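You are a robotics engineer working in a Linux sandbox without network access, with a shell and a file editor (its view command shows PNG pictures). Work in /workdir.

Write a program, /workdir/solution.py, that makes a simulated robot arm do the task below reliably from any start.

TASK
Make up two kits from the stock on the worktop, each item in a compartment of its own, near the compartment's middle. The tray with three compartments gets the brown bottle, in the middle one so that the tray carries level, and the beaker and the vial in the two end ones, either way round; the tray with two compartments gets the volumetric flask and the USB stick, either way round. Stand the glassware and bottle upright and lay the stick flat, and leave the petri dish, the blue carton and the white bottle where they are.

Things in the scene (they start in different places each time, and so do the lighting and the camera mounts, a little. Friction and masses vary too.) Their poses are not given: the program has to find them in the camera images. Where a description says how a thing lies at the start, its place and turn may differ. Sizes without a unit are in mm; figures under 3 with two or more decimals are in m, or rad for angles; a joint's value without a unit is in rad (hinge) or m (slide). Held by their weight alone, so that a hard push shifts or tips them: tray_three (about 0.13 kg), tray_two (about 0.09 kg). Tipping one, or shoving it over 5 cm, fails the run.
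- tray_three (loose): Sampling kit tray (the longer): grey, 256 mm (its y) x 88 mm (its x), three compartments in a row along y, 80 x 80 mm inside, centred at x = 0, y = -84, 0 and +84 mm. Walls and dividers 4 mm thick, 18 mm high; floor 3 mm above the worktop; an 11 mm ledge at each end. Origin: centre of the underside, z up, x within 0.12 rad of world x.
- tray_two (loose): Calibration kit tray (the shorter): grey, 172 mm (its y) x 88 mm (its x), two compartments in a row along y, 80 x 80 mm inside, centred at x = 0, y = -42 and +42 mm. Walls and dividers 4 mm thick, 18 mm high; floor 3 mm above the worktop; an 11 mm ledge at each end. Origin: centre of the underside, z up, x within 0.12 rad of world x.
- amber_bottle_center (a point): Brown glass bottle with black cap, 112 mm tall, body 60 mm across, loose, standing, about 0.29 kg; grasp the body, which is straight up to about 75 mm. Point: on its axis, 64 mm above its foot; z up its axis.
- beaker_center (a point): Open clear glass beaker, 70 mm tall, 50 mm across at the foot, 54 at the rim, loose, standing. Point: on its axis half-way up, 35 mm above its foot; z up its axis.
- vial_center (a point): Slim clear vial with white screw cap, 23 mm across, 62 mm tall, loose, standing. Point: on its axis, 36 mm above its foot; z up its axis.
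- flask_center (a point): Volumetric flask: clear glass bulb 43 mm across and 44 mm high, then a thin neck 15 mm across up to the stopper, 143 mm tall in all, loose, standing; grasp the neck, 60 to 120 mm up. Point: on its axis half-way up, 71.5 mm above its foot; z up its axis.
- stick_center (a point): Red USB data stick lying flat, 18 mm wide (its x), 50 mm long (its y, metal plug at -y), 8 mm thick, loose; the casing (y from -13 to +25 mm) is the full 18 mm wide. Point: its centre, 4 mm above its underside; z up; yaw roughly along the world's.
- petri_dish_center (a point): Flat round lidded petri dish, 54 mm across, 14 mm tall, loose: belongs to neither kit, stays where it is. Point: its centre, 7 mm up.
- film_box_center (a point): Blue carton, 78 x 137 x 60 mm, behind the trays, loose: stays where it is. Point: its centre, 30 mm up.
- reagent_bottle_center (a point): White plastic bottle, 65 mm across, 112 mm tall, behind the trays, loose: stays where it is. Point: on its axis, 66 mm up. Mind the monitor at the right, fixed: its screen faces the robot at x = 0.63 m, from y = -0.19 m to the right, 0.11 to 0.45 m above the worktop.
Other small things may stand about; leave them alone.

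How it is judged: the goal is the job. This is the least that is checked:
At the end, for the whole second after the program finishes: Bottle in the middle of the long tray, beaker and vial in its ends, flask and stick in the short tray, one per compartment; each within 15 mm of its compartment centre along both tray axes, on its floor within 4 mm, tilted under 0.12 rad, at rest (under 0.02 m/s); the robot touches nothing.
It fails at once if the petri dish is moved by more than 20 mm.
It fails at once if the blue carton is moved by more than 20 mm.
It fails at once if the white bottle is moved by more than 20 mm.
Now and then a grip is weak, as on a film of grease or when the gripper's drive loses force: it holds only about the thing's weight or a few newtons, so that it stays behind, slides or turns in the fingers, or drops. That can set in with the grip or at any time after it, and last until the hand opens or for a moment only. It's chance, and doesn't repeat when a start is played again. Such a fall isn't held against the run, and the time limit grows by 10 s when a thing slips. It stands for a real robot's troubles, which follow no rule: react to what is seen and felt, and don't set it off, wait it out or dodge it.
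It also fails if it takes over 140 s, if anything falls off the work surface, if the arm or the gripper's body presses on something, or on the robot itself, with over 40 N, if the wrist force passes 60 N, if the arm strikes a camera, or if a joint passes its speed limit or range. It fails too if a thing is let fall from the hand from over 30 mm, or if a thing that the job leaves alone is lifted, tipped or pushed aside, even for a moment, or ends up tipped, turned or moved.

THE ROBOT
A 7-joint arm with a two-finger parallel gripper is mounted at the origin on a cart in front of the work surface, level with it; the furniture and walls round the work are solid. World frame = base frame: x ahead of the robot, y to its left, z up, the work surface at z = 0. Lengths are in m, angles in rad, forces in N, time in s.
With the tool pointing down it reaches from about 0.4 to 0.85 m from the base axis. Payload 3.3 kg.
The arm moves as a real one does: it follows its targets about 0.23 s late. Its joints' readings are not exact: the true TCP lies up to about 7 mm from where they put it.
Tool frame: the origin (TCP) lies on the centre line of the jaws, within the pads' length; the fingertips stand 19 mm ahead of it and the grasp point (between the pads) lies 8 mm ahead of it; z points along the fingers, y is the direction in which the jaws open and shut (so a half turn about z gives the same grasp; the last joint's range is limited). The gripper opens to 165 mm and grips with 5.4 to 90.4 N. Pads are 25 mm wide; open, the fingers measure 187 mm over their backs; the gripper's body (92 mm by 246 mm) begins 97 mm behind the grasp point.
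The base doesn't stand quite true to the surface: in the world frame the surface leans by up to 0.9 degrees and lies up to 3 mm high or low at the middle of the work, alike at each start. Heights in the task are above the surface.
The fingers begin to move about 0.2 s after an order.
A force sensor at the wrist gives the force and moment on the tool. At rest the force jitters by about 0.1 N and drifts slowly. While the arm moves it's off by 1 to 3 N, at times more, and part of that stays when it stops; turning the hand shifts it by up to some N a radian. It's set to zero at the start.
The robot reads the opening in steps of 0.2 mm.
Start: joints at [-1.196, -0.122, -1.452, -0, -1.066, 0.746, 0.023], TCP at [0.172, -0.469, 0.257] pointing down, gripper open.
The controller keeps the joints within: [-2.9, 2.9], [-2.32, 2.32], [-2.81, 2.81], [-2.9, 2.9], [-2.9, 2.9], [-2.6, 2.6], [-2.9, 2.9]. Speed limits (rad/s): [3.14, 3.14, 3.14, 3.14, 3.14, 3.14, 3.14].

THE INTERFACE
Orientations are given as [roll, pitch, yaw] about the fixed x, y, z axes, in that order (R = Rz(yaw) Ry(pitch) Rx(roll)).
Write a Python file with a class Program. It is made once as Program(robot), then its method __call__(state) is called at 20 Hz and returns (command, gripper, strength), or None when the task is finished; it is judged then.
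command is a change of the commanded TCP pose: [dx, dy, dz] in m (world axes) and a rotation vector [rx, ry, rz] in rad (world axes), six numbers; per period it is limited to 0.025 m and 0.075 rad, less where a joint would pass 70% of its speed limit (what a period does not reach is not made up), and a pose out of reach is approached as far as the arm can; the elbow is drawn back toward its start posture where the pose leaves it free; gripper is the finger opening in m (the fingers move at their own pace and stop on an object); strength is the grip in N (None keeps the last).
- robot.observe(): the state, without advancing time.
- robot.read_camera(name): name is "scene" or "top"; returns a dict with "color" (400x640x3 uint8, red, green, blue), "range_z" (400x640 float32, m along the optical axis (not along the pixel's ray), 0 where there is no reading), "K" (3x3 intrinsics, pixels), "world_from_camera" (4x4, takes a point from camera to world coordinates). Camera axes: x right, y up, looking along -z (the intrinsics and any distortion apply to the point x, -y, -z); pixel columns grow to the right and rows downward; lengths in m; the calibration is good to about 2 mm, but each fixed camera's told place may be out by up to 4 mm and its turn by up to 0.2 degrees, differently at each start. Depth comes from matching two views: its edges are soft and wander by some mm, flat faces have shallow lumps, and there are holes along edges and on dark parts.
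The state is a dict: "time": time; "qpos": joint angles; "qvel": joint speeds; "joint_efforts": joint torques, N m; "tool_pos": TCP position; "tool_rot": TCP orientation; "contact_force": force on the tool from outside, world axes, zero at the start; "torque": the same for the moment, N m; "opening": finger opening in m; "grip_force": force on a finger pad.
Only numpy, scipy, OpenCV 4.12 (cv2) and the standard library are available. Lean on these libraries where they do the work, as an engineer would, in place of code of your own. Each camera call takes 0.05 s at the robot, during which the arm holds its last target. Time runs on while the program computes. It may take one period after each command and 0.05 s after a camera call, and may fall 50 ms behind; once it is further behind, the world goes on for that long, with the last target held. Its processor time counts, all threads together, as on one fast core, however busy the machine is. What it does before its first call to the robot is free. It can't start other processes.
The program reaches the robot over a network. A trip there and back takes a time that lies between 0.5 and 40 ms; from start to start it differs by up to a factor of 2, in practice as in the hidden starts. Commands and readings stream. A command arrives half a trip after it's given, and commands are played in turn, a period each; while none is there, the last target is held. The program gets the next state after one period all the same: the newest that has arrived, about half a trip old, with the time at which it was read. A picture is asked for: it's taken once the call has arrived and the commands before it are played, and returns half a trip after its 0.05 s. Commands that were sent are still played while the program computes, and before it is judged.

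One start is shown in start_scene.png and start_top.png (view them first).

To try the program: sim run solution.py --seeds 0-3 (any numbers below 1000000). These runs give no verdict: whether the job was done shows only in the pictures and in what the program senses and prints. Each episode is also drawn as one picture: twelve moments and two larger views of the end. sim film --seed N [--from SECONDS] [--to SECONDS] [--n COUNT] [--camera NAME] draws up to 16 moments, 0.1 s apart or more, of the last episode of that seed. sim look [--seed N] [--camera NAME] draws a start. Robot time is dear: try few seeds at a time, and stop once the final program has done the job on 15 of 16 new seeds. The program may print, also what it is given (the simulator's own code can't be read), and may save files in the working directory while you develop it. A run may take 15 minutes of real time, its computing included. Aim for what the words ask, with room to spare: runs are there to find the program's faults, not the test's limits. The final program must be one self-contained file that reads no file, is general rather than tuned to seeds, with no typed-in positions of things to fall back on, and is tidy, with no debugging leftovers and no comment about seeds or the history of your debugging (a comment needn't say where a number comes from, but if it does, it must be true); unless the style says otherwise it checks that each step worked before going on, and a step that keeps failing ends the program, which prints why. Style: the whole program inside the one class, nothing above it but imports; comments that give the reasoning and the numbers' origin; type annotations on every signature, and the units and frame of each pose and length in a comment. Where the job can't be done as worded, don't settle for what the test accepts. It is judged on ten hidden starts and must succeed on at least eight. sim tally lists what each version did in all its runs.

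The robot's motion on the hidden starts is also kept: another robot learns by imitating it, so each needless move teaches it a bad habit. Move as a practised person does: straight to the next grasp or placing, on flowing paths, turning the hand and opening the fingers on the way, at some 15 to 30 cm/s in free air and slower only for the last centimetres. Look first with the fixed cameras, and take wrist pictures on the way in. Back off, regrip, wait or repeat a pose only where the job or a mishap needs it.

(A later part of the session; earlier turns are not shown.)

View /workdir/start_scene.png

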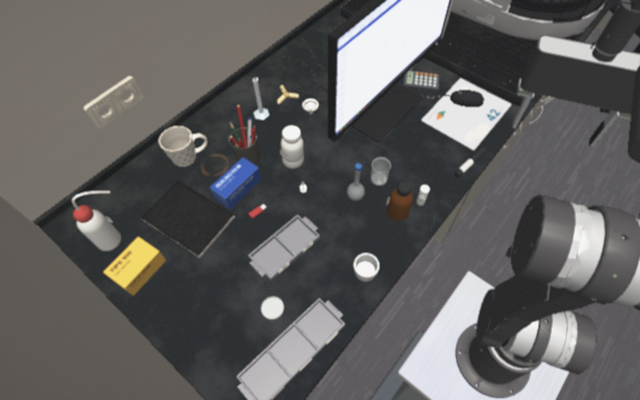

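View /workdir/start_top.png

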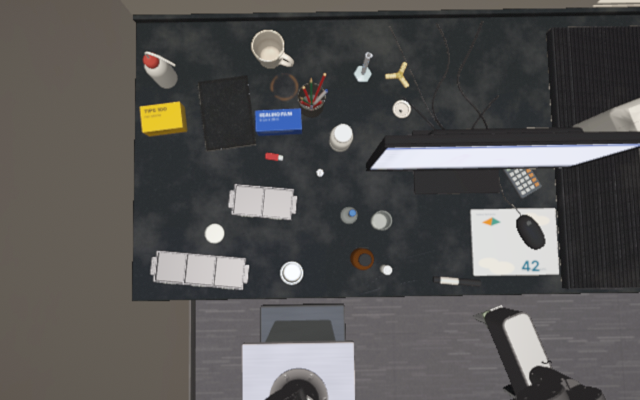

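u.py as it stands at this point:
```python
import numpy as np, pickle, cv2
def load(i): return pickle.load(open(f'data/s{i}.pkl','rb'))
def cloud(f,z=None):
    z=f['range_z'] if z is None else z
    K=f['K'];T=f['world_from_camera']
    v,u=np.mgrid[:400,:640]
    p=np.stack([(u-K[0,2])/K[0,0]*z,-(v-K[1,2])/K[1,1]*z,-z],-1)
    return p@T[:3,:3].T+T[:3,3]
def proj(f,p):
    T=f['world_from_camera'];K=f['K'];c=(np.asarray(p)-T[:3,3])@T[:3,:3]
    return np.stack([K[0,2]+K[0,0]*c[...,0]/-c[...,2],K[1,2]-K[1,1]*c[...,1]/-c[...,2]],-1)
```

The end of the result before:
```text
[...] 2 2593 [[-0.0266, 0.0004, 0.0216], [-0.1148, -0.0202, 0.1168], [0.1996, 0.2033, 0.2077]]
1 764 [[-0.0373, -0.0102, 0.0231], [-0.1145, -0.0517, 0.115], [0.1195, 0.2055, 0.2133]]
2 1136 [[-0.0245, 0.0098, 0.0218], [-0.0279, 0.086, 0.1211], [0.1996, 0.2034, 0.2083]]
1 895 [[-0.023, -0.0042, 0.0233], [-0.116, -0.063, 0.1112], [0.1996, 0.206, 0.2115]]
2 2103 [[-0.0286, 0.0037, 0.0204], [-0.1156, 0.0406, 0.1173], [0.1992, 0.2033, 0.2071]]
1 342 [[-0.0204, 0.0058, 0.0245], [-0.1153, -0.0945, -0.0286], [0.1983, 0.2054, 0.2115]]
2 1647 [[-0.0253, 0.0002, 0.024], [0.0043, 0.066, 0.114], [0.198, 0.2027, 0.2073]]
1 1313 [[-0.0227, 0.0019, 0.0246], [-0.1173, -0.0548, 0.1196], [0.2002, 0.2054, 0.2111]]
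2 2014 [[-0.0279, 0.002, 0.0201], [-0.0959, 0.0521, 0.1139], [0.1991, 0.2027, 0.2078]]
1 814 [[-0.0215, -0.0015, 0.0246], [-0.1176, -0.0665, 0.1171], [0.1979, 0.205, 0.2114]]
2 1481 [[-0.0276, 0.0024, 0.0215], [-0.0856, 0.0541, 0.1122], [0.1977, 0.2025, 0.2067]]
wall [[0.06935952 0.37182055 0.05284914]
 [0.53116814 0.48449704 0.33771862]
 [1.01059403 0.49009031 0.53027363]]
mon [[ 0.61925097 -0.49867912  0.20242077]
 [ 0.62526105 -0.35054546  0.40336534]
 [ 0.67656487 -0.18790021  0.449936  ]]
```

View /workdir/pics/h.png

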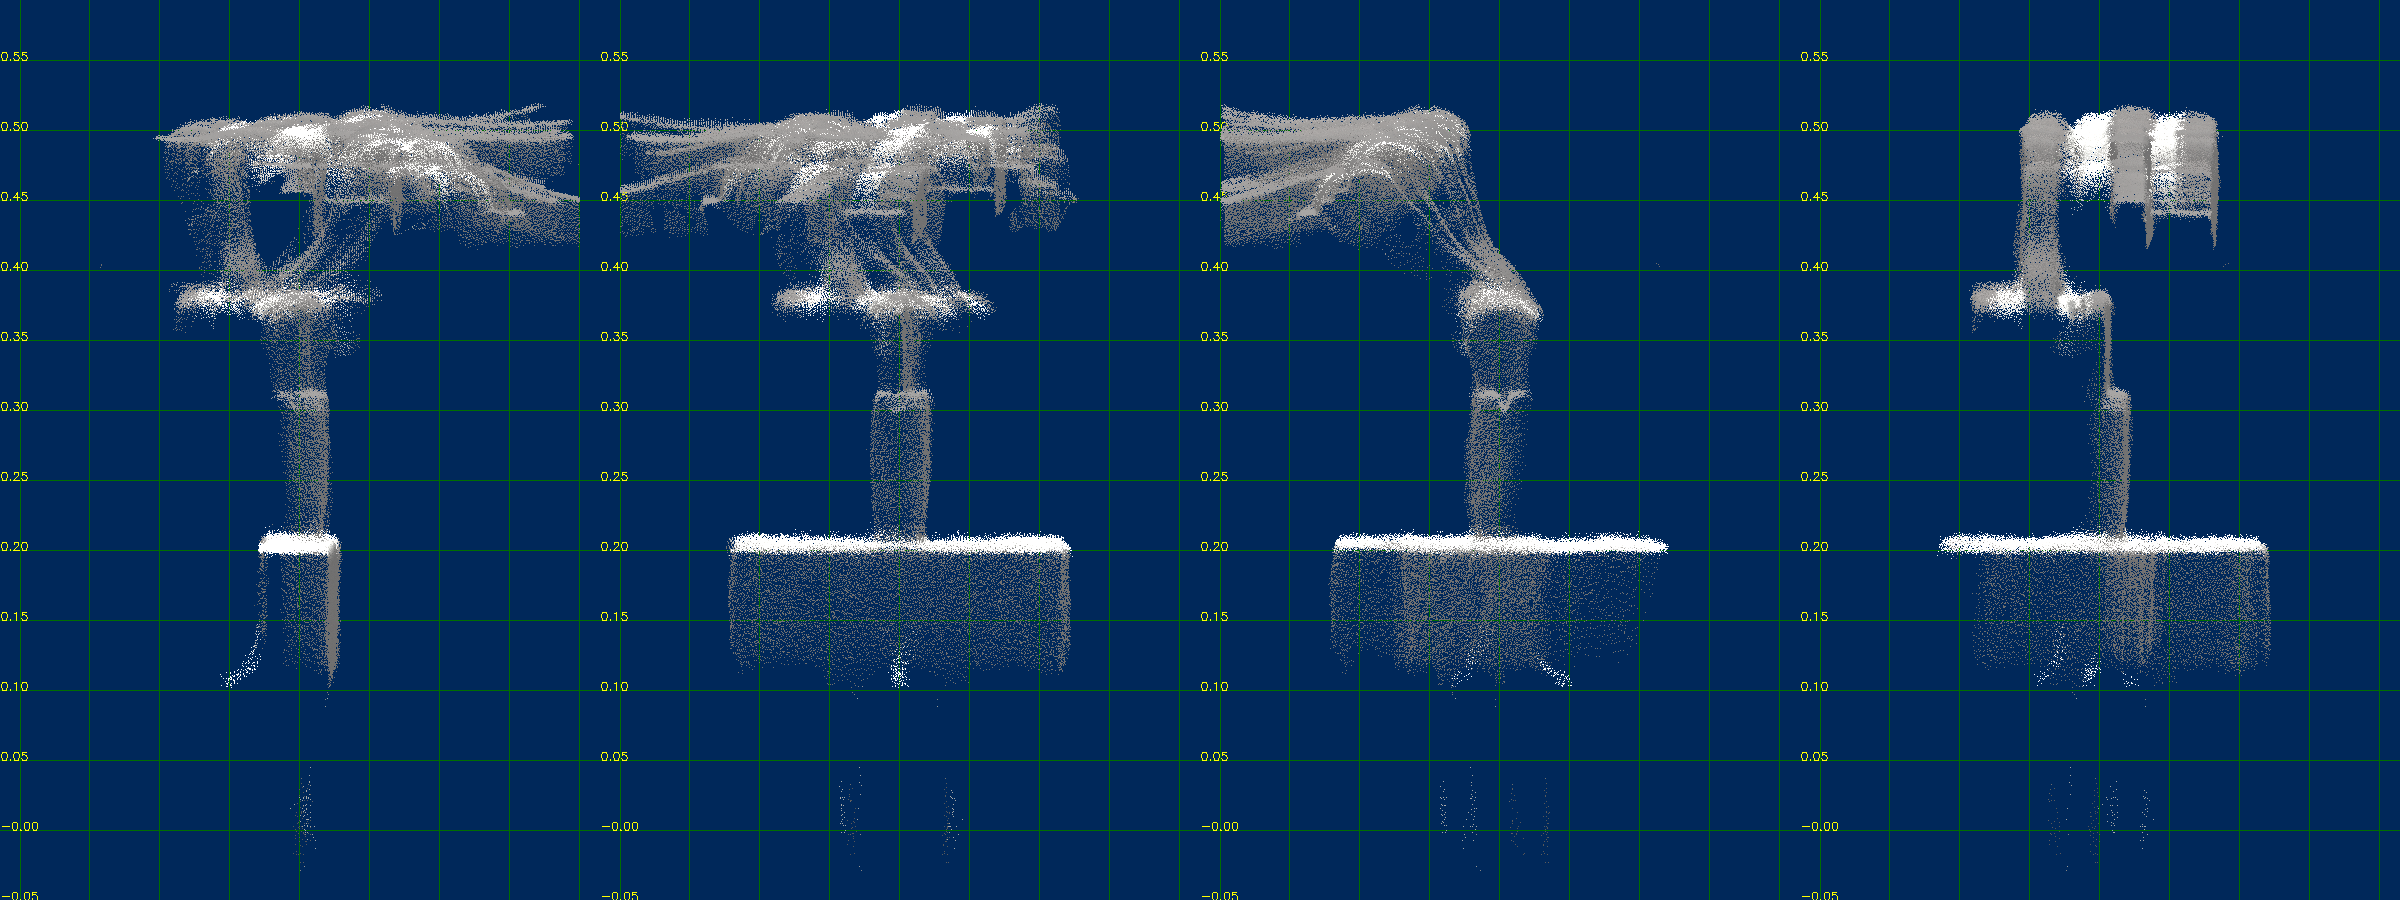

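```bash
cd /workdir; cat > solution.py <<'E'
from __future__ import annotations

import itertools
from types import SimpleNamespace
from typing import Any, Callable, Generator

import cv2
import numpy as np
from scipy import ndimage
from scipy.spatial import ConvexHull
from scipy.spatial.transform import Rotation


class Program:
    """Makes up the two kits: look, plan the order, pick and place, look again, mend what is amiss.

    Lengths are in m, angles in rad, forces in N, times in s. Frames:
      base   the robot's world frame, in which it reports and is commanded;
      work   the world as the top camera sees it, levelled so that the worktop is z = 0. All
             places are in this frame unless a comment says otherwise;
      model  a thing's own frame: origin in the middle of its underside, z up its axis.
    A "pose" is a 4x4 work-from-model matrix. A "hand" is [x, y, z, yaw, lean]: the grasp point in
    the work frame, the heading of the tool's x axis, and how far the gripper leans towards that
    heading. Leaning turns it about the jaws' axis, so the pads stay upright. "Columns" are obstacle
    points [x, y, z] in the work frame, each taken as solid from there down to the worktop.
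    """

    class Stop(Exception):
        """The job cannot go on; the message says why."""

    class Mishap(Exception):
        """A step went wrong in a way that a fresh look and another try may mend."""

    PERIOD = 0.05  # s per command
    GRASP_AHEAD = 0.008  # m from the TCP to the grasp point along tool z (given)
    TIP_AHEAD = 0.011  # m from the grasp point to the fingertips along tool z (given)
    PLATE_BEHIND = 0.2196  # m from the grasp point back to the gripper's white top plate (measured)
    FLOOR = 0.003  # m, a tray's floor above the worktop (given)
    FAST, NEAR, FEEL = 0.27, 0.14, 0.018  # m/s: in free air, beside things, feeling for contact
    TURN = 1.1  # rad/s; with the base's own swing the last joint stays under 70% of its limit
    ROOM = 0.02  # m of clearance sought all round: some three times the error of arm and camera
    TRIES = 4  # per item, before giving up

    def __init__(self, robot: Any) -> None:
        self.robot = robot
        self.trays = {"long tray": self.tray_model(3), "short tray": self.tray_model(2)}
        self.items = self.item_models()
        self.poses: dict[str, np.ndarray] = {}  # last known pose of each tray and item
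        self.cameras: dict[str, np.ndarray] = {}  # 4x4 work-from-camera
        self.base_from_work = np.eye(4)
        self.scenery = np.empty((0, 3))  # columns of all that is to be left alone
        self.scenery_pixels: dict[str, np.ndarray] = {}  # the same as a mask per camera
        self.sightings: list[np.ndarray] = []  # [x, y of the hand; x, y, z seen minus read], m, work
        self.state: dict[str, Any] = {}
        self.hand = np.zeros(5)  # the hand last asked for
        self.error = np.zeros(3)  # the seen-minus-read correction in use, m, work
        self.sent = np.eye(4)  # the TCP pose last commanded, 4x4 base-from-tool
        self.opening, self.strength = 0.165, 10.0  # m, N: the standing order to the gripper
        self.held_width: float | None = None  # m, the opening at which the carried item was gripped
        self.free_force = np.zeros(3)  # N, base axes: the wrist reading with the hand empty and free
        self.script = self.job()

    def __call__(self, state: dict[str, Any]) -> tuple[np.ndarray, float, float] | None:
        """Run the script for one period and command the step to the hand that it asks for."""
        self.state = state
        try:
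            next(self.script)
        except StopIteration:
            return None
        except self.Stop as reason:
            print(f"Stopped: {reason}")
            return None
        target = self.tcp_target()
        turn = Rotation.from_matrix(target[:3, :3] @ self.sent[:3, :3].T).as_rotvec()
        command = np.r_[target[:3, 3] - self.sent[:3, 3], turn]  # m and rad, base axes
        self.sent = target
        return command, self.opening, self.strength

    # ------------------------------------------------------------------ the job

    def job(self) -> Generator[None, None, None]:
        """Work until the cameras show both kits complete. Each yield is one period."""
        self.survey()
        tries = dict.fromkeys(self.items, 0)
        while steps := self.plan_order():
            try:
                for name, slot in steps:
                    tries[name] += 1
                    if tries[name] > self.TRIES:
                        raise self.Stop(f"the {name} is not in place after {self.TRIES} tries")
                    grasp, release = self.plan_transfer(name, slot)
                    yield from self.pick(name, grasp)
                    yield from self.place(name, release)
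            except self.Mishap as mishap:
                print(f"{self.state['time']:.1f} s, {name}: {mishap}; looking again")
            yield from self.stand_aside()
            self.find_items(self.look())
        print(f"Both kits are complete after {self.state['time']:.1f} s.")

    def pick(self, name: str, grasp: np.ndarray) -> Generator[None, None, None]:
        """Bring the hand to `grasp`, opening on the way, and close on the item."""
        item = self.items[name]
        path = self.plan_path(grasp, self.obstacles(), item.gape)
        # With under 4 mm beneath the fingertips the cameras' heights won't do: feel for the ground.
        ground = self.ground(grasp[:2])
        if grasp[2] - self.tip_drop(grasp[4]) - ground < 0.004:
            yield from self.land(path, item.gape)
            self.hand[2] += 0.0012
        else:
            yield from self.follow(path, item.gape)
        # Closing at 0.1 m/s nudges an item that stands off centre instead of knocking it over.
        while self.opening > item.width:
            self.opening -= 0.1 * self.PERIOD
            yield
        self.opening, self.strength = 0.0, item.grip
        yield
        self.sight_hand(self.view("top", 1))
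        gripped = yield from self.until(lambda: self.state["grip_force"] > 0.6 * item.grip, 1.0)
        width = self.state["opening"]
        if not gripped or abs(width - item.width) > 0.006:
            felt = f"{self.state['grip_force']:.1f} N at {1000 * width:.0f} mm"
            yield from self.let_go(item.gape)
            raise self.Mishap(f"no proper grip ({felt})")
        self.held_width = width

    def place(self, name: str, release: np.ndarray) -> Generator[None, None, None]:
        """Carry the item to the hand `release`, set it down by feel and let go."""
        item = self.items[name]
        in_hand = np.linalg.inv(self.hand_pose(self.hand)) @ self.poses[name]
        load = self.apply(in_hand, item.points)
        path = self.plan_path(release, self.obstacles(name), item.width, load)
        yield from self.land(path)
        self.poses[name] = self.hand_pose(release) @ in_hand
        yield from self.let_go(item.gape - 0.008)

    def let_go(self, opening: float) -> Generator[None, None, None]:
        """Open to `opening` (m). The arm lags enough to be sent off once the fingers are moving."""
        before = self.state["opening"]
        self.held_width, self.opening = None, max(opening, before + 0.01)
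        if not (yield from self.until(lambda: self.state["opening"] > before + 0.002, 2.0)):
            raise self.Stop("the gripper does not open")
        self.sight_hand(self.view("top", 1))

    def stand_aside(self) -> Generator[None, None, None]:
        """Withdraw the hand by the shortest swing that lets the top camera see the items."""
        goal = self.hand.copy()
        goal[:3], goal[4] = (0.2, -0.36, 0.2), 0.0
        goal[3] += self.bearing(goal) - self.bearing(self.hand)
        yield from self.follow(self.plan_path(goal, self.obstacles(), self.opening))
        yield from self.until(lambda: np.abs(self.state["qvel"]).max() < 0.05, 0.6)

    # ------------------------------------------------------------------ shapes and frames

    @staticmethod
    def lathe(*rings: tuple[float, float]) -> np.ndarray:
        """Points (m, model frame) of a convex round part, from rings of (height, radius) in mm."""
        turn = np.linspace(0, 2 * np.pi, 20, endpoint=False)
        return np.array([(r * np.cos(a), r * np.sin(a), z) for z, r in rings for a in turn]) / 1000

    @staticmethod
    def block(*spans: tuple[float, float]) -> np.ndarray:
        """Corners (m, model frame) of a box, from its x, y and z spans in mm."""
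        return np.array(list(itertools.product(*spans))) / 1000

    def tray_model(self, count: int) -> SimpleNamespace:
        """A tray of `count` compartments: convex parts, wall tops, slot centres (m, model frame)."""
        half = 42 * count + 2  # mm; all is given but the ledges' width and height, read off pictures
        parts = [self.block((-44, 44), (-half, half), (0, 18)),
                 self.block((-25, 25), (-half - 11, half + 11), (15, 18))]
        walls = [(x, y, 18) for x in (-42, 42) for y in range(2 - half, half, 12)]
        walls += [(x, y, 18) for x in range(-30, 31, 12) for y in range(2 - half, half, 84)]
        slots = [(0, 0.084 * (k - (count - 1) / 2), self.FLOOR) for k in range(count)]
        rest = self.rest(0.018, (-0.01, 0.03), np.linspace(-0.15, 0.15, 7))
        return SimpleNamespace(parts=parts, points=np.array(walls) / 1000, slots=np.array(slots),
                               colour="grey", rests=[rest])

    def item_models(self) -> dict[str, SimpleNamespace]:
        """The five items, the most distinctive first so that they can't be taken for later ones.

        Main sizes are given; shoulders, caps and the stopper were read off the pictures. `hold` is
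        where the grasp point goes (m, model frame): above the centre of mass, so that a standing
        item hangs upright. `width` is the item's there and `gape` the opening to approach with,
        15 mm more a side (m). `grip` (N) carries several times the weight, yet lets the item slide
        in the pads well below the wrist's force limit should it meet the floor early.
        """
        around = np.linspace(-np.pi, np.pi, 32, endpoint=False)
        flat = np.pi / 2
        table = {
            "bottle": ("brown", (0, 0, 0.056), 0.060, 20.0,
                       [self.lathe((0, 30), (76, 30), (92, 16)), self.lathe((92, 16), (112, 16))],
                       [self.rest(0.06, (0.07, 0.135)),
                        self.rest(0.04, (0.04, 0.085), around, flat, 0.030)]),
            # A fallen flask rests on bulb and stopper, so its neck dips by 12 mm in 113.
            "flask": ("blue", (0, 0, 0.095), 0.015, 12.0,
                      [self.lathe((0, 13), (8, 18.5), (21, 21.5), (34, 17.5), (44, 8)),
                       self.lathe((44, 7.5), (128, 7.5)), self.lathe((128, 9), (143, 9))],
                      [self.rest(0.135, (0.08, 0.17)),
                       self.rest(0.135, (0.0, 0.05), around, flat + 0.11, 0.009)]),
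            "stick": ("red", (0, 0.004, 0.004), 0.018, 12.0,
                      [self.block((-9, 9), (-13, 25), (0, 8)), self.block((-6, 6), (-25, -13), (2, 6))],
                      [self.rest(0.008, (-0.01, 0.035), around)]),
            "vial": ("white", (0, 0, 0.042), 0.023, 12.0,
                     [self.lathe((0, 11), (50, 11)), self.lathe((50, 12), (62, 12))],
                     [self.rest(0.058, (0.04, 0.085)),
                      self.rest(0.056, (0.01, 0.04), around, flat, 0.012)]),
            "beaker": ("clear", (0, 0, 0.048), 0.053, 12.0,
                       [self.lathe((0, 25), (70, 27))],
                       [self.rest(0.055, (0.045, 0.085)),
                        self.rest(0.035, (0.035, 0.07), around, flat, 0.026)]),
        }
        return {name: SimpleNamespace(colour=colour, hold=np.array(hold), width=width, grip=grip,
                                      gape=width + 0.03, parts=parts, points=np.vstack(parts), rests=rests)
                for name, (colour, hold, width, grip, parts, rests) in table.items()}

    @staticmethod
    def rest(mark: float, reads: tuple[float, float], yaws: Any = (0.0,), pitch: float = 0.0,
             height: float | None = None) -> SimpleNamespace:
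        """One way in which a thing can rest: tipped by `pitch`, at any of `yaws` (rad).

        Its telltale colour lies `mark` up its axis (m, model frame), which is then `height` above
        the worktop, and the depth image shows a top within `reads` there (m, work frame).
        """
        return SimpleNamespace(mark=mark, reads=reads, yaws=yaws, pitch=pitch,
                               height=mark if height is None else height)

    def rest_pose(self, rest: SimpleNamespace, spot: np.ndarray, yaw: float) -> np.ndarray:
        """The pose of a resting thing whose mark is over `spot` (x, y in m, work frame)."""
        turn = Rotation.from_euler("yz", [rest.pitch, yaw]).as_matrix()
        return self.frame(turn, np.r_[spot, rest.height] - rest.mark * turn[:, 2])

    @staticmethod
    def frame(turn: np.ndarray, origin: np.ndarray) -> np.ndarray:
        """A 4x4 transform from a rotation matrix and an origin (m, outer frame)."""
        matrix = np.eye(4)
        matrix[:3, :3], matrix[:3, 3] = turn, origin
        return matrix

    @staticmethod
    def apply(matrix: np.ndarray, points: np.ndarray) -> np.ndarray:
        """Take points (m) through a 4x4 transform."""
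        return points @ matrix[:3, :3].T + matrix[:3, 3]

    @staticmethod
    def bearing(point: np.ndarray) -> float:
        """The direction (rad, work frame) in which a point (m, work frame) lies from the base."""
        return float(np.arctan2(point[1], point[0]))

    @staticmethod
    def tool_turn(yaw: Any, lean: Any) -> Rotation:
        """Work-from-tool rotation(s) for a hand's yaw and lean (rad)."""
        return Rotation.from_euler("xyz", np.stack(np.broadcast_arrays(np.pi, lean, yaw), -1))

    def hand_pose(self, hand: np.ndarray) -> np.ndarray:
        """The tool's axes at the grasp point, as a 4x4 in the work frame."""
        return self.frame(self.tool_turn(hand[3], hand[4]).as_matrix(), hand[:3])

    def tcp_target(self) -> np.ndarray:
        """The TCP pose (4x4, base frame) that brings the real hand to the one asked for."""
        pose = self.hand_pose(self.hand)
        pose[:3, 3] -= self.error + self.GRASP_AHEAD * pose[:3, 2]
        return self.base_from_work @ pose

    def read_pose(self) -> np.ndarray:
        """The tool's axes at the grasp point (4x4, work frame) by the joints' readings alone."""
        turn = Rotation.from_euler("xyz", self.state["tool_rot"]).as_matrix()
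        pose = self.frame(turn, self.state["tool_pos"] + self.GRASP_AHEAD * turn[:, 2])
        return np.linalg.inv(self.base_from_work) @ pose

    # ------------------------------------------------------------------ seeing

    def survey(self) -> None:
        """The first look: level the cameras, find trays, items and scenery, and sight the hand."""
        top, scene = views = self.look()
        shifts = []
        for name, tray in self.trays.items():
            pose = self.poses[name] = self.find(name, tray, [top])
            top.taken |= self.cover(top, tray.parts, pose)
            shifts.append(self.match([scene], tray.parts, pose, 0.015, 0.001)[1])
        # Both cameras see the trays, which ties the scene camera to the top camera's frame.
        self.cameras["scene"][:2, 3] -= np.mean(shifts, axis=0)
        self.find_items(views)
        for view in views:
            known = [self.cover(view, model.parts, self.poses[name], 4)
                     for name, model in (self.trays | self.items).items()]
            # The bare worktop shows lumps of about 2 mm rms, so 9 mm is something standing on it.
            raised = (cv2.medianBlur(view.points[..., 2].copy(), 3) > 0.009) & ~np.any(known, axis=0)
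            self.scenery_pixels[view.name] = raised & view.valid
        self.map_scenery(top.points[self.scenery_pixels["top"]])
        self.sight_hand(top)
        if not self.sightings:
            self.sightings.append(np.r_[self.read_pose()[:2, 3], 0, 0, 0])
        pose = self.read_pose()
        self.error = self.error_at(pose[:3, 3])
        yaw = np.arctan2(pose[1, 0], pose[0, 0]) % (2 * np.pi)
        self.hand = np.r_[pose[:3, 3] + self.error, yaw, 0.0]
        self.sent = self.frame(Rotation.from_euler("xyz", self.state["tool_rot"]).as_matrix(),
                               self.state["tool_pos"])

    def map_scenery(self, points: np.ndarray) -> None:
        """Keep the highest of `points` (m, work frame) in each 8 mm cell, and add the monitor."""
        x, y, z = points.T
        # The parked robot is all behind x = 0.33 m and above any item; the left wall begins further out.
        robot = (y < 0.3) & ((x < 0.2) | (x < 0.33) & (z > 0.15))
        points = points[~robot & (np.hypot(x, y) < 0.95)]
        points = points[np.argsort(-points[:, 2])]
        highest = np.unique(np.round(points[:, :2] / 0.008) @ (1000, 1), return_index=True)[1]
        # The monitor's dark rim leaves holes in the depth image, so its given edges are added.
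        screen = [(0.63, y, 0.45) for y in np.arange(-0.19, -0.6, -0.01)]
        side = [(x, -0.19, 0.45) for x in np.arange(0.63, 0.675, 0.01)]
        self.scenery = np.vstack([points[highest], screen, side])

    def look(self) -> list[SimpleNamespace]:
        """The top and scene views, with masks of the things' telltale colours."""
        views = [self.view("top", 3), self.view("scene", 2)]
        for view in views:
            hue, saturation, value = cv2.split(cv2.cvtColor(view.colour.astype(np.uint8), cv2.COLOR_RGB2HSV))
            # Brightness over the surroundings (45 pixels is wider than a tray) ignores broad glare.
            light = cv2.morphologyEx(value, cv2.MORPH_TOPHAT, np.ones((45, 45), np.uint8))
            vivid = (saturation > 75) & (value > 50)
            view.masks = {
                "brown": vivid & (hue >= 5) & (hue < 20),
                "blue": vivid & (hue > 98) & (hue < 118) & (value > 80),
                "red": vivid & ((hue < 5) | (hue > 170)) & (value > 80),
                "white": ~vivid & (value > 150),
                "clear": ~vivid & (light > 20),
                "grey": ndimage.minimum_filter(ndimage.maximum_filter(~vivid & (light > 30), 3), 23),
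            }
            view.tops = ndimage.maximum_filter(cv2.medianBlur(view.points[..., 2].copy(), 3), 7)
            view.taken = self.scenery_pixels.get(view.name, np.zeros_like(vivid)).copy()
        return views

    def view(self, name: str, count: int) -> SimpleNamespace:
        """The mean of `count` pictures: colour, a point per pixel (m, work frame) and edge tensors."""
        shots = [self.robot.read_camera(name) for _ in range(count)]
        self.state = self.robot.observe()
        colour = np.mean([shot["color"] for shot in shots], axis=0, dtype=np.float32)
        depths = np.array([shot["range_z"] for shot in shots])
        depth = depths.sum(0) / np.maximum((depths > 0).sum(0), 1)  # m along the optical axis
        lens, valid = shots[0]["K"], depth > 0
        row, col = np.indices(depth.shape)
        rays = np.dstack([(col - lens[0, 2]) / lens[0, 0], (lens[1, 2] - row) / lens[1, 1],
                          -np.ones(depth.shape)])  # camera frame, per m of depth
        seen = rays * depth[..., None]
        if name not in self.cameras:
            told = shots[0]["world_from_camera"]
            worktop = self.fit_worktop(self.apply(told, seen[valid][::5]))
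            self.cameras[name] = np.linalg.inv(worktop) @ told
            if name == "top":
                self.base_from_work = worktop
        points = cv2.transform(seen.astype(np.float32), self.cameras[name][:3])
        points[~valid] = 0
        # Scaled by the strongest edge nearby, faint glass counts as much as white plastic; the
        # floor of 5 grey levels a pixel keeps the worktop's mottling out.
        gx, gy = (cv2.Scharr(colour, cv2.CV_32F, *order, scale=1 / 32) for order in ((1, 0), (0, 1)))
        xx, xy, yy = (cv2.transform(g, np.ones((1, 3))) for g in (gx * gx, gx * gy, gy * gy))
        scale = cv2.dilate(xx + yy, np.ones((5, 5), np.uint8)) + 5.0 ** 2
        return SimpleNamespace(name=name, lens=lens, camera=self.cameras[name], colour=colour, rays=rays,
                               points=points, valid=valid, edges=cv2.merge([xx / scale, xy / scale, yy / scale]))

    def fit_worktop(self, points: np.ndarray) -> np.ndarray:
        """The worktop's frame (4x4, base frame) among a camera's points (m, base frame)."""
        x, y, z = points.T
        points = points[(x > 0.25) & (np.hypot(x, y) < 0.8) & (np.abs(z) < 0.025)]
        terms = np.c_[points[:, :2], np.ones(len(points))]
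        bare = np.ones(len(points), bool)
        for _ in range(6):  # trimming at two sigma sheds the flat things that lie on it
            plane = np.linalg.lstsq(terms[bare], points[bare, 2], rcond=None)[0]
            misfit = points[:, 2] - terms @ plane
            bare = np.abs(misfit) < 2 * misfit[bare].std()
        return self.frame(Rotation.from_rotvec([plane[1], -plane[0], 0]).as_matrix(), np.r_[0, 0, plane[2]])

    @staticmethod
    def project(view: SimpleNamespace, points: np.ndarray) -> np.ndarray:
        """Pixels (column, row) of points (m, work frame)."""
        local = (points - view.camera[:3, 3]) @ view.camera[:3, :3] * (1, -1, -1)
        return (local / local[..., 2:]) @ view.lens[:2].T

    def outline(self, view: SimpleNamespace, parts: list[np.ndarray], pose: np.ndarray) -> np.ndarray:
        """The silhouette's border in pixels, drawn four times enlarged for sub-pixel accuracy."""
        pixels = [self.project(view, self.apply(pose, part)) for part in parts]
        corner = np.vstack(pixels).min(0) - 1
        size = 4 * (np.vstack(pixels).max(0) + 1 - corner)
        canvas = np.zeros(size.astype(int)[::-1], np.uint8)
        for part in pixels:
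            cv2.fillConvexPoly(canvas, cv2.convexHull(np.round(4 * (part - corner)).astype(np.int32)), 1)
        border = max(cv2.findContours(canvas, cv2.RETR_EXTERNAL, cv2.CHAIN_APPROX_NONE)[0], key=len)
        return border[:, 0] / 4 + corner

    def cover(self, view: SimpleNamespace, parts: list[np.ndarray], pose: np.ndarray,
              rim: int = 2) -> np.ndarray:
        """The mask of the pixels that a thing covers, with `rim` pixels more for its soft edge."""
        mask = np.zeros(view.valid.shape, np.uint8)
        cv2.fillPoly(mask, [np.round(self.outline(view, parts, pose)).astype(np.int32)], 1)
        return cv2.dilate(mask, np.ones((2 * rim + 1, 2 * rim + 1), np.uint8)) > 0

    def match(self, views: list[SimpleNamespace], parts: list[np.ndarray], pose: np.ndarray,
              reach: float, step: float) -> tuple[float, np.ndarray]:
        """Slide a shape up to `reach` (m) either way until its silhouette lies best on colour edges.

        Colour edges are sharp where the depth's wander by some mm. Returns the agreement (0 to 1)
        and the shift (x, y in m, work frame).
        """
        ticks = np.arange(-reach, reach + step / 2, step)
        shifts = np.stack(np.meshgrid(ticks, ticks, [0.0]), -1).reshape(-1, 3)
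        middle = self.apply(pose, np.vstack(parts).mean(0))
        scores = np.zeros(len(shifts))
        for view in views:
            border = self.outline(view, parts, pose)
            index = np.linspace(0, len(border), min(len(border) // 4, 100), endpoint=False).astype(int)
            tx, ty = (border[(index + 5) % len(border)] - border[index - 5]).T
            across = np.c_[ty * ty, -2 * tx * ty, tx * tx] / (tx * tx + ty * ty)[:, None]
            moves = self.project(view, middle + shifts) - self.project(view, middle)
            where = (border[index] + moves[:, None]).astype(np.float32)
            edges = cv2.remap(view.edges, where, None, cv2.INTER_LINEAR)
            scores += np.sqrt(np.abs(np.einsum("spk,pk->sp", edges, across))).mean(1) / len(views)
        return float(scores.max()), shifts[scores.argmax(), :2]

    def likely_spots(self, views: list[SimpleNamespace], colour: str, rest: SimpleNamespace) -> np.ndarray:
        """Centres (x, y in m, work frame) of the 30 mm cells in reach that show colour and height."""
        spots = []
        for view in views:
            mask = view.masks[colour] & ~view.taken & (view.tops > rest.reads[0]) & (view.tops < rest.reads[1])
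            rays, eye = view.rays[mask] @ view.camera[:3, :3].T, view.camera[:3, 3]
            spots.append(eye[:2] + rays[:, :2] * (rest.height - eye[2]) / rays[:, 2:])
        cells, counts = np.unique(np.round(np.vstack(spots) / 0.03), axis=0, return_counts=True)
        cells = 0.03 * cells[counts >= 4]
        return cells[(cells[:, 0] > 0.2) & (np.hypot(*cells.T) < 0.8) & (np.abs(cells[:, 1]) < 0.5)]

    def find(self, name: str, model: SimpleNamespace, views: list[SimpleNamespace]) -> np.ndarray:
        """The pose of a thing: the silhouette that fits best wherever its colour and height show."""
        best = (0.0, None, None, 0.0)
        for rest in model.rests:
            for spot, yaw in itertools.product(self.likely_spots(views, model.colour, rest), rest.yaws):
                score, shift = self.match(views, model.parts, self.rest_pose(rest, spot, yaw), 0.02, 0.002)
                if score > best[0]:
                    best = (score, rest, spot + shift, yaw)
            if best[0] > 0.65:  # plainly standing: no need to look for it lying down
                break
        score, rest, spot, yaw = best
        if score < 0.45:
            raise self.Stop(f"the {name} is nowhere to be seen")
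        # The last word goes to the top camera alone, since it also sights the hand.
        yaws = yaw + np.linspace(-1, 1, 17) * np.diff(rest.yaws[:2]) if len(rest.yaws) > 1 else [yaw]
        fits = [(*self.match(views[:1], model.parts, self.rest_pose(rest, spot, yaw), 0.003, 0.0005), yaw)
                for yaw in yaws]
        _, shift, yaw = max(fits, key=lambda fit: fit[0])
        return self.rest_pose(rest, spot + shift, yaw)

    def find_items(self, views: list[SimpleNamespace]) -> None:
        """Update the poses of all five items."""
        for name, item in self.items.items():
            self.poses[name] = self.find(name, item, views)
            for view in views:
                view.taken |= self.cover(view, item.parts, self.poses[name])

    def sight_hand(self, top: SimpleNamespace) -> None:
        """Note how far the top camera sees the resting hand from where the joints put it.

        This takes out the errors of the joints and of the camera's mount together. The mark is the
        gripper's white top plate, measured in the pictures as 48 x 234 mm with corners of 12 mm.
        """
        pose = self.read_pose()
        pose[:3, 3] -= self.PLATE_BEHIND * pose[:3, 2]
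        plate = [(self.block((-12, 12), (-105, 105), (0, 0))[:, None] + self.lathe((0, 12))).reshape(-1, 3)]
        white = self.cover(top, plate, pose, 0) & top.valid & (cv2.erode(top.colour[..., 1], np.ones((5, 5))) > 150)
        rise = (top.points[white] - pose[:3, 3]) @ pose[:3, 2] / pose[2, 2]
        rise = rise[np.abs(rise) < 0.025]
        if len(rise) < 60:  # the arm hides it
            return
        pose[2, 3] += np.median(rise)
        score, shift = self.match([top], plate, pose, 0.016, 0.0007)
        if score > 0.25:
            self.sightings.append(np.r_[pose[:2, 3], shift, np.median(rise)])

    def error_at(self, point: np.ndarray) -> np.ndarray:
        """Seen minus read (m, work frame) to expect at a point: near sightings count the most."""
        sightings = np.array(self.sightings)
        weights = 1 / (np.sum((sightings[:, :2] - point[:2]) ** 2, axis=1) + 0.15 ** 2) ** 2
        return np.average(sightings[:, 2:], axis=0, weights=weights)

    # ------------------------------------------------------------------ planning

    def obstacles(self, *without: str) -> np.ndarray:
        """The columns of the scenery, the trays and all items but the named ones."""
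        return np.vstack([self.scenery] + [self.apply(self.poses[name], model.points)
                                           for name, model in (self.trays | self.items).items()
                                           if name not in without])

    def slots(self) -> np.ndarray:
        """The compartments' floor centres (m, work frame): the long tray's three, then the other two."""
        return np.vstack([self.apply(self.poses[name], tray.slots) for name, tray in self.trays.items()])

    def ground(self, spot: np.ndarray) -> float:
        """The height (m, work frame) of tray floor or worktop at `spot` (x, y in m, work frame)."""
        return self.FLOOR if np.abs(self.slots()[:, :2] - spot).max(1).min() < 0.042 else 0.0

    def gaps(self, hands: np.ndarray, columns: np.ndarray, opening: float,
             load: np.ndarray | None = None) -> Generator[tuple[np.ndarray, np.ndarray], None, None]:
        """For each part of the robot, its gap beside and above each column (m; hands x columns).

        A part is taken as the upright box round it. `load` is the carried item's points (m, tool
        axes at the grasp point). Fingers and body are as given; depth pictures show that the body's
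        92 mm include a tab on the tool's -x side, and gave the sizes of the wrist housings.
        """
        half = 1000 * opening / 2 + 11
        parts = [self.block((-12.5, 12.5), (-half, half), (-40, 11)),
                 self.block((-12.5, 12.5), (-half, half), (-97, -40)),
                 self.block((-62, 32), (-123, 123), (-220, -97))] + ([] if load is None else [load])
        leans = self.tool_turn(0.0, hands[:, 4]).as_matrix()
        boxes = [(hands[:, :3], hands[:, 3], part @ leans.transpose(0, 2, 1)) for part in parts]
        # The wrist housings, 0.36 m up the tool's axis, turn with the arm and not with the hand.
        wrist = hands[:, :3] + self.tool_turn(hands[:, 3], hands[:, 4]).apply((0, 0, -0.36))
        for housing in (self.block((-40, 40), (-100, 30), (-45, 40)), self.block((-150, 0), (-65, 90), (30, 170))):
            boxes.append((wrist, np.arctan2(wrist[:, 1], wrist[:, 0]), housing[None]))
        x, y, z = columns.T.astype(np.float32)
        for box in boxes:
            origin, heading, corners = (value.astype(np.float32) for value in box)
            low, high = corners.min(1).T[..., None], corners.max(1).T[..., None]
            dx, dy = x - origin[:, :1], y - origin[:, 1:2]
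            cos, sin = np.cos(heading)[:, None], np.sin(heading)[:, None]
            ahead, left = dx * cos + dy * sin, dy * cos - dx * sin
            beside = np.maximum(np.maximum(low[0] - ahead, ahead - high[0]), np.maximum(low[1] - left, left - high[1]))
            yield beside, origin[:, 2:] + low[2] - z

    @staticmethod
    def nearby(hands: np.ndarray, columns: np.ndarray) -> np.ndarray:
        """The columns that could matter to any of the hands: low ones only meet fingers and load."""
        lean = np.abs(hands[:, 4]).max()
        reach = np.where(columns[:, 2:] < 0.07, 0.09, 0.17) + 0.4 * np.sin(lean)  # m
        spots = columns[:, :2]
        return columns[np.all((spots > hands[:, :2].min(0) - reach) & (spots < hands[:, :2].max(0) + reach), axis=1)]

    def clearance(self, hands: np.ndarray, columns: np.ndarray, opening: float) -> np.ndarray:
        """The least gap (m, at most ROOM) that each hand leaves when lowered straight into place."""
        least = np.full(len(hands), self.ROOM)
        columns = self.nearby(hands, columns)
        if len(columns):
            for beside, above in self.gaps(hands, columns, opening):
                least = np.minimum(least, np.maximum(beside, above).min(1))
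        return least

    def options(self, name: str, slot: int) -> tuple[np.ndarray, np.ndarray, np.ndarray]:
        """Hands that grasp an item, hands that set it in a slot, and the cost (s) of each pairing.

        A standing item keeps the lean it was taken with, which lets the wrist keep off the monitor.
        A fallen one is taken leaning towards its top and set down leaning the other way.
        """
        item, pose, target = self.items[name], self.poses[name], self.slots()[slot]
        point = self.apply(pose, item.hold)
        ground = self.ground(point[:2])
        foot = pose[:3, 3] + (0, 0, ground)
        heading = np.arctan2(-pose[0, 1], pose[1, 1])
        pitch = np.arccos(np.clip(pose[2, 2], -1, 1))
        # The last joint is at zero when the yaw is the bearing plus pi, and ends 2.9 rad either side.
        sweep = np.pi + np.linspace(-2.5, 2.5, 33)
        if pitch > 0.5:
            ways = [(heading + k * np.pi, (-1) ** k * lean, (-1) ** k * (lean - pitch))
                    for k in range(-1, 4) for lean in (0.55, 0.8, 1.0)]
        elif name == "stick":
            ways = [(heading + k * np.pi, lean, lean) for k in range(-1, 4) for lean in (0, -0.25, 0.25, -0.5, 0.5)]
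        else:
            ways = [(self.bearing(point) + yaw, lean, lean) for yaw in sweep for lean in (0, -0.3, 0.3)]
        ways = np.array([way for way in ways if abs(way[0] - self.bearing(point) - np.pi) < 2.65])
        heights = ground + np.maximum(point[2], self.tip_drop(ways[:, 1]) + 0.0012)
        grasps = np.c_[np.tile(point[:2], (len(ways), 1)), heights, ways[:, :2]]
        releases = []
        for lean, first in zip(*np.unique(ways[:, 2], return_index=True)):
            foot_in_hand = self.apply(np.linalg.inv(self.hand_pose(grasps[first])), foot)
            yaws = self.bearing(target) + sweep
            releases.append(np.c_[target - self.tool_turn(yaws, lean).apply(foot_in_hand), yaws, np.full(len(yaws), lean)])
        releases = np.vstack(releases)
        cost = self.turn_cost(grasps[:, 3:4] - releases[:, 3]) + 3 * np.abs(grasps[:, 4:])
        return grasps, releases, np.where(ways[:, 2:] == releases[:, 4], cost, np.inf)

    @staticmethod
    def turn_cost(angle: np.ndarray) -> np.ndarray:
        """The cost (s) of turning by `angle` (rad): small turns hide in the travel, big ones don't."""
        return 0.25 * angle ** 2

    def risk(self, clearance: np.ndarray) -> np.ndarray:
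        """The cost (s) of a tight spot (m): half the room sought weighs as much as a 3 s detour."""
        return 12 * (1 - clearance / self.ROOM) ** 2

    def tip_drop(self, lean: Any) -> Any:
        """How far (m) the lowest corner of the 25 mm pads lies below the grasp point at `lean` (rad)."""
        return self.TIP_AHEAD * np.cos(lean) + 0.0125 * np.abs(np.sin(lean))

    def is_home(self, name: str, slot: int) -> bool:
        """Whether an item stands in a slot: 11 mm leaves 4 of the 15 allowed for the camera's error."""
        pose, tray = self.poses[name], self.poses["long tray" if slot < 3 else "short tray"]
        offset = (pose[:3, 3] - self.slots()[slot]) @ tray[:3, :2]
        return bool(pose[2, 2] > 0.99 and np.abs(offset).max() < 0.011)

    def plan_order(self) -> list[tuple[str, int]]:
        """The (item, slot) steps still to do, in the order and layout with most room and least travel.

        The order matters because the gripper's body, when it holds a low item, comes down below the
        tops of the flask and the bottle, in the stock as in the trays.
        """
        layouts = [{"bottle": 1, "beaker": end, "vial": 2 - end, "flask": side, "stick": 7 - side}
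                   for end in (0, 2) for side in (3, 4)]
        to_do = [[name for name, slot in layout.items() if not self.is_home(name, slot)] for layout in layouts]
        names = min(to_do, key=len)
        layouts = [layout for layout, left in zip(layouts, to_do) if left == names]
        slots, fixed = self.slots(), self.obstacles(*names)
        moves = sorted({(name, layout[name]) for layout in layouts for name in names})
        shapes = {(name, slot): self.items[name].points + slots[slot] for name, slot in moves}
        shapes |= {(name, None): self.apply(self.poses[name], self.items[name].points) for name in names}
        costs = {}  # s, by step and by where the other items are then (None: where they are now)
        for name, slot in moves:
            grasps, releases, pairing = self.options(name, slot)
            gape = self.items[name].gape
            room = {key: np.r_[self.clearance(grasps, columns, gape), self.clearance(releases, columns, gape)]
                    for key, columns in (shapes | {(None, None): fixed}).items() if key[0] != name}
            for others in itertools.product(*([key for key in shapes if key[0] == other] for other in names if other != name)):
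                risk = self.risk(np.min([room[key] for key in (*others, (None, None))], axis=0))
                blocked = any(np.abs(shapes[key][:, :2] - slots[slot, :2]).max(1).min() < 0.035 for key in others)
                costs[name, slot, others] = (pairing + risk[:len(grasps), None] + risk[len(grasps):]).min() + 1000 * blocked
        plans = []
        for layout, order in itertools.product(layouts, itertools.permutations(names)):
            total, at = 0.0, self.hand[:3]
            for done, name in enumerate(order):
                others = tuple((other, layout[other] if other in order[:done] else None) for other in names if other != name)
                stock, slot = self.poses[name][:3, 3], slots[layout[name]]
                total += costs[name, layout[name], others] + (np.linalg.norm(stock - at) + np.linalg.norm(slot - stock)) / self.FAST
                at = slot
            plans.append((total, [(name, layout[name]) for name in order]))
        return min(plans)[1]

    def plan_transfer(self, name: str, slot: int) -> tuple[np.ndarray, np.ndarray]:
        """The hands at which to grasp and release an item: with room to spare and little turning."""
        grasps, releases, pairing = self.options(name, slot)
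        columns = self.obstacles(name)
        at_grasp, at_release = (self.clearance(hands, columns, self.items[name].gape) for hands in (grasps, releases))
        cost = pairing + self.risk(at_release) + (self.risk(at_grasp) + self.turn_cost(grasps[:, 3] - self.hand[3]))[:, None]
        grasp, release = np.unravel_index(cost.argmin(), cost.shape)
        if min(at_grasp[grasp], at_release[release]) < 0:
            raise self.Stop(f"there is no room for the hand to move the {name}")
        return grasps[grasp], releases[release]

    def plan_path(self, goal: np.ndarray, columns: np.ndarray, opening: float,
                  load: np.ndarray | None = None) -> np.ndarray:
        """Hands from here to the hand `goal`: up, over in as low an arch as clears all, and down.

        The straight way comes first; where monitor or wall are in it, the way bows towards the
        robot and the hand turns earlier or later.
        """
        start, along = self.hand, np.linspace(0, 1, 31)
        # The ends were checked when they were chosen, so the margin grows from nothing there.
        margin = np.minimum(self.ROOM, 0.15 * np.minimum(along, 1 - along))[:, None]
        best = (np.inf, None)
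        for bow, timing in itertools.product((0, 0.04, 0.08, 0.13, 0.2), ((0, 1), (0, 0.6), (0.4, 1), (0.3, 0.7))):
            hands = start + np.outer(along, goal - start)
            hands[:, 0] -= 4 * bow * along * (1 - along)
            hands[:, 3:] = start[3:] + np.outer(np.interp(along, timing, (0, 1)), (goal - start)[3:])
            radius = np.hypot(hands[:, 0], hands[:, 1])  # the arm works down to 0.33 m (tried)
            hands[:, :2] *= np.maximum(1, min(0.33, radius[0], radius[-1]) / radius)[:, None]
            below = self.tip_drop(hands[:, 4])
            if load is not None:
                below = -(self.tool_turn(0.0, hands[:, 4]).as_matrix()[:, 2] @ load.T).min(1)
            hands[:, 2] = below
            lift = np.zeros(len(hands))
            for beside, above in self.gaps(hands, self.nearby(hands, columns), max(opening, self.opening), load):
                lift = np.maximum(lift, np.where(beside < margin, -above, 0).max(1, initial=0))
            # 25 mm overhead covers what the blending in trajectory() takes off the corners.
            hands[:, 2] = np.maximum(below + lift + 0.025, np.linspace(start[2], goal[2], len(hands)))
            if hands[:, 2].max() < 0.3:  # higher than flask over flask means over the monitor or a wall
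                break
        else:
            raise self.Stop("there is no free way for the hand")
        profile = np.vstack([np.c_[along, hands[:, 2]], (0, -1), (1, -1)])
        arch = np.sort(ConvexHull(profile).vertices)[:-2]
        hands[:, 2] = np.interp(along, *profile[arch].T)
        return np.vstack([start, hands, goal])

    # ------------------------------------------------------------------ moving and feeling

    def trajectory(self, path: np.ndarray, creep: float = 0.0) -> np.ndarray:
        """One hand per period along `path`, and then `creep` (m) further down at the feeling pace."""
        speeds = np.r_[self.NEAR, np.full(len(path) - 3, self.FAST), self.NEAR, self.FEEL]
        path = np.vstack([path, path[-1] - (0, 0, creep, 0, 0)])
        legs = np.diff(path, axis=0)
        spans = np.maximum(np.linalg.norm(legs[:, :3], axis=1) / speeds, np.linalg.norm(legs[:, 3:], axis=1) / self.TURN)
        times = np.r_[0, np.cumsum(spans + 1e-6)]
        ticks = np.arange(-2, times[-1] / self.PERIOD + 4) * self.PERIOD
        hands = np.column_stack([np.interp(ticks, times, values) for values in path.T])
        # A running mean over 0.35 s rounds the corners and ramps the speed, at about 1 m/s^2.
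        return ndimage.uniform_filter1d(hands, 7, axis=0, mode="nearest")

    def follow(self, path: np.ndarray, gape: float | None = None, creep: float = 0.0) -> Generator[None, None, None]:
        """Move along `path`, minding grip and wrist force; set the fingers to `gape` (m) under way."""
        hands = self.trajectory(path, creep)
        first, last = self.error, self.error_at(path[-1])
        travel = np.r_[0, np.cumsum(np.linalg.norm(np.diff(hands[:, :2], axis=0), axis=1) + 1e-6)]
        for hand, share in zip(hands, travel / travel[-1]):
            self.hand, self.error = hand, first + share * (last - first)
            if gape is not None and share > 0.2:
                self.opening = gape
            yield
            if self.held_width is not None and self.state["opening"] < self.held_width - 0.006:
                self.held_width = None
                raise self.Mishap("it slipped from the fingers")

    def land(self, path: np.ndarray, gape: float | None = None) -> Generator[None, None, None]:
        """Follow `path`, but from 5 mm above its end to 6 mm below creep until something bears."""
        level = path[-1, 2]
        path = np.vstack([path[:-1], path[-1] + (0, 0, 0.005, 0, 0)])
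        pressing = 0
        for _ in itertools.chain(self.follow(path, gape, 0.011), range(6)):
            yield
            height = self.read_pose()[2, 3] + self.error[2]
            # Two readings of 2 N in a row stand clear of the sensor's error at this pace.
            bears = height < level + 0.007 and self.state["contact_force"][2] - self.free_force[2] > 2.0
            pressing = pressing + 1 if bears else 0
            if pressing == 2:
                self.hand[2] = height  # take back the lead of the command over the arm
                return

    def until(self, done: Callable[[], bool], patience: float) -> Generator[None, None, bool]:
        """Hold still until `done()`, for at most `patience` (s); tell whether it came true."""
        deadline = self.state["time"] + patience
        while not done() and self.state["time"] < deadline:
            yield
        return done()
E
cat > off.py <<'E'
import sys,time,os
os.environ['OPENBLAS_NUM_THREADS']='1'
from u import *
cv2.setNumThreads(1)
from solution import Program
np.set_printoptions(precision=4,suppress=True,linewidth=170)
class Fake:
    def __init__(s,d): s.d=d;s.i=0
    def observe(s): return s.d['st']
    def read_camera(s,n): s.i+=1;return s.d[n][s.i%len(s.d[n])]
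class P(Program):
    def match(s,v,parts,pose,reach,step):
        r=super().match(v,parts,pose,reach,step)
        if reach==.02: s.c.append((r[0],pose[:2,3]+r[1],pose[2,2]))
        elif reach>.003: print('   match',round(r[0],2),r[1])
        return r
    def find(s,n,m,v):
        s.c=[];s.V=v;p=super().find(n,m,v)
        if p is None: print(n,'not found',max([c[0] for c in s.c],default=0));return p
        print(' ',n,p[:3,3],'up',p[2,2].round(1),'n',len(s.c),'best %.2f'%max(c[0] for c in s.c),'other %.2f'%max([c[0] for c in s.c if np.linalg.norm(c[1]-p[:2,3])>.02],default=0));return p
def draw(p):
    o=[]
    for v,(x0,x1,y0,y1) in zip(p.V,((120,450,90,310),(190,490,110,400))):
        im=cv2.resize(v.colour[...,::-1].astype('u1'),None,fx=3,fy=3,interpolation=2)
        for n,m in (p.trays|p.items).items():
            for q in p.outline(v,m.parts,p.poses[n])[::5]: cv2.circle(im,tuple(((q+.5)*3).astype(int).tolist()),0,(0,255,0))
        o.append(im[y0*3:y0*3+870,x0*3:x1*3])
    return np.hstack(o)
if __name__=='__main__':
  O=[]
  for i in sys.argv[1:]:
    print('seed',i);p=P(Fake(load(i)));t=time.process_time();p.survey();t1=time.process_time();o=p.plan_order();print(o,t1-t,time.process_time()-t1,len(p.scenery),p.sightings)
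    O.append(draw(p))
    for n,sl in o:
        t=time.process_time();g,r=p.plan_transfer(n,sl);it=p.items[n]
        c=p.clearance(g[None],p.obstacles(n),it.gape),p.clearance(r[None],p.obstacles(n),it.gape)
        a=p.plan_path(g,p.obstacles(),it.gape);p.hand=g;p.opening=0;ih=np.linalg.inv(p.hand_pose(g))@p.poses[n]
        b=p.plan_path(r,p.obstacles(n),it.width,p.apply(ih,it.points));p.hand=r;p.poses[n]=p.hand_pose(r)@ih;p.opening=it.gape
        print('  ',n,g,r,*c,a[:,2].max().round(3),b[:,2].max().round(3),round(time.process_time()-t,3))
  cv2.imwrite('pics/o.png',np.vstack(O[:2]))
E
python3 off.py 0 2 1 3
cat > v5.py <<'E'
from off import *
log,shots=pickle.load(open('data/ex.pkl','rb'))
p=P(Fake(load(1)));p.survey()
for st,t,s in shots:
    p.robot=Fake({'st':st,'top':[t]});t0=time.process_time();p.sight_hand(p.view('top',1));print(p.sightings[-1],time.process_time()-t0)
E
python3 v5.py
```

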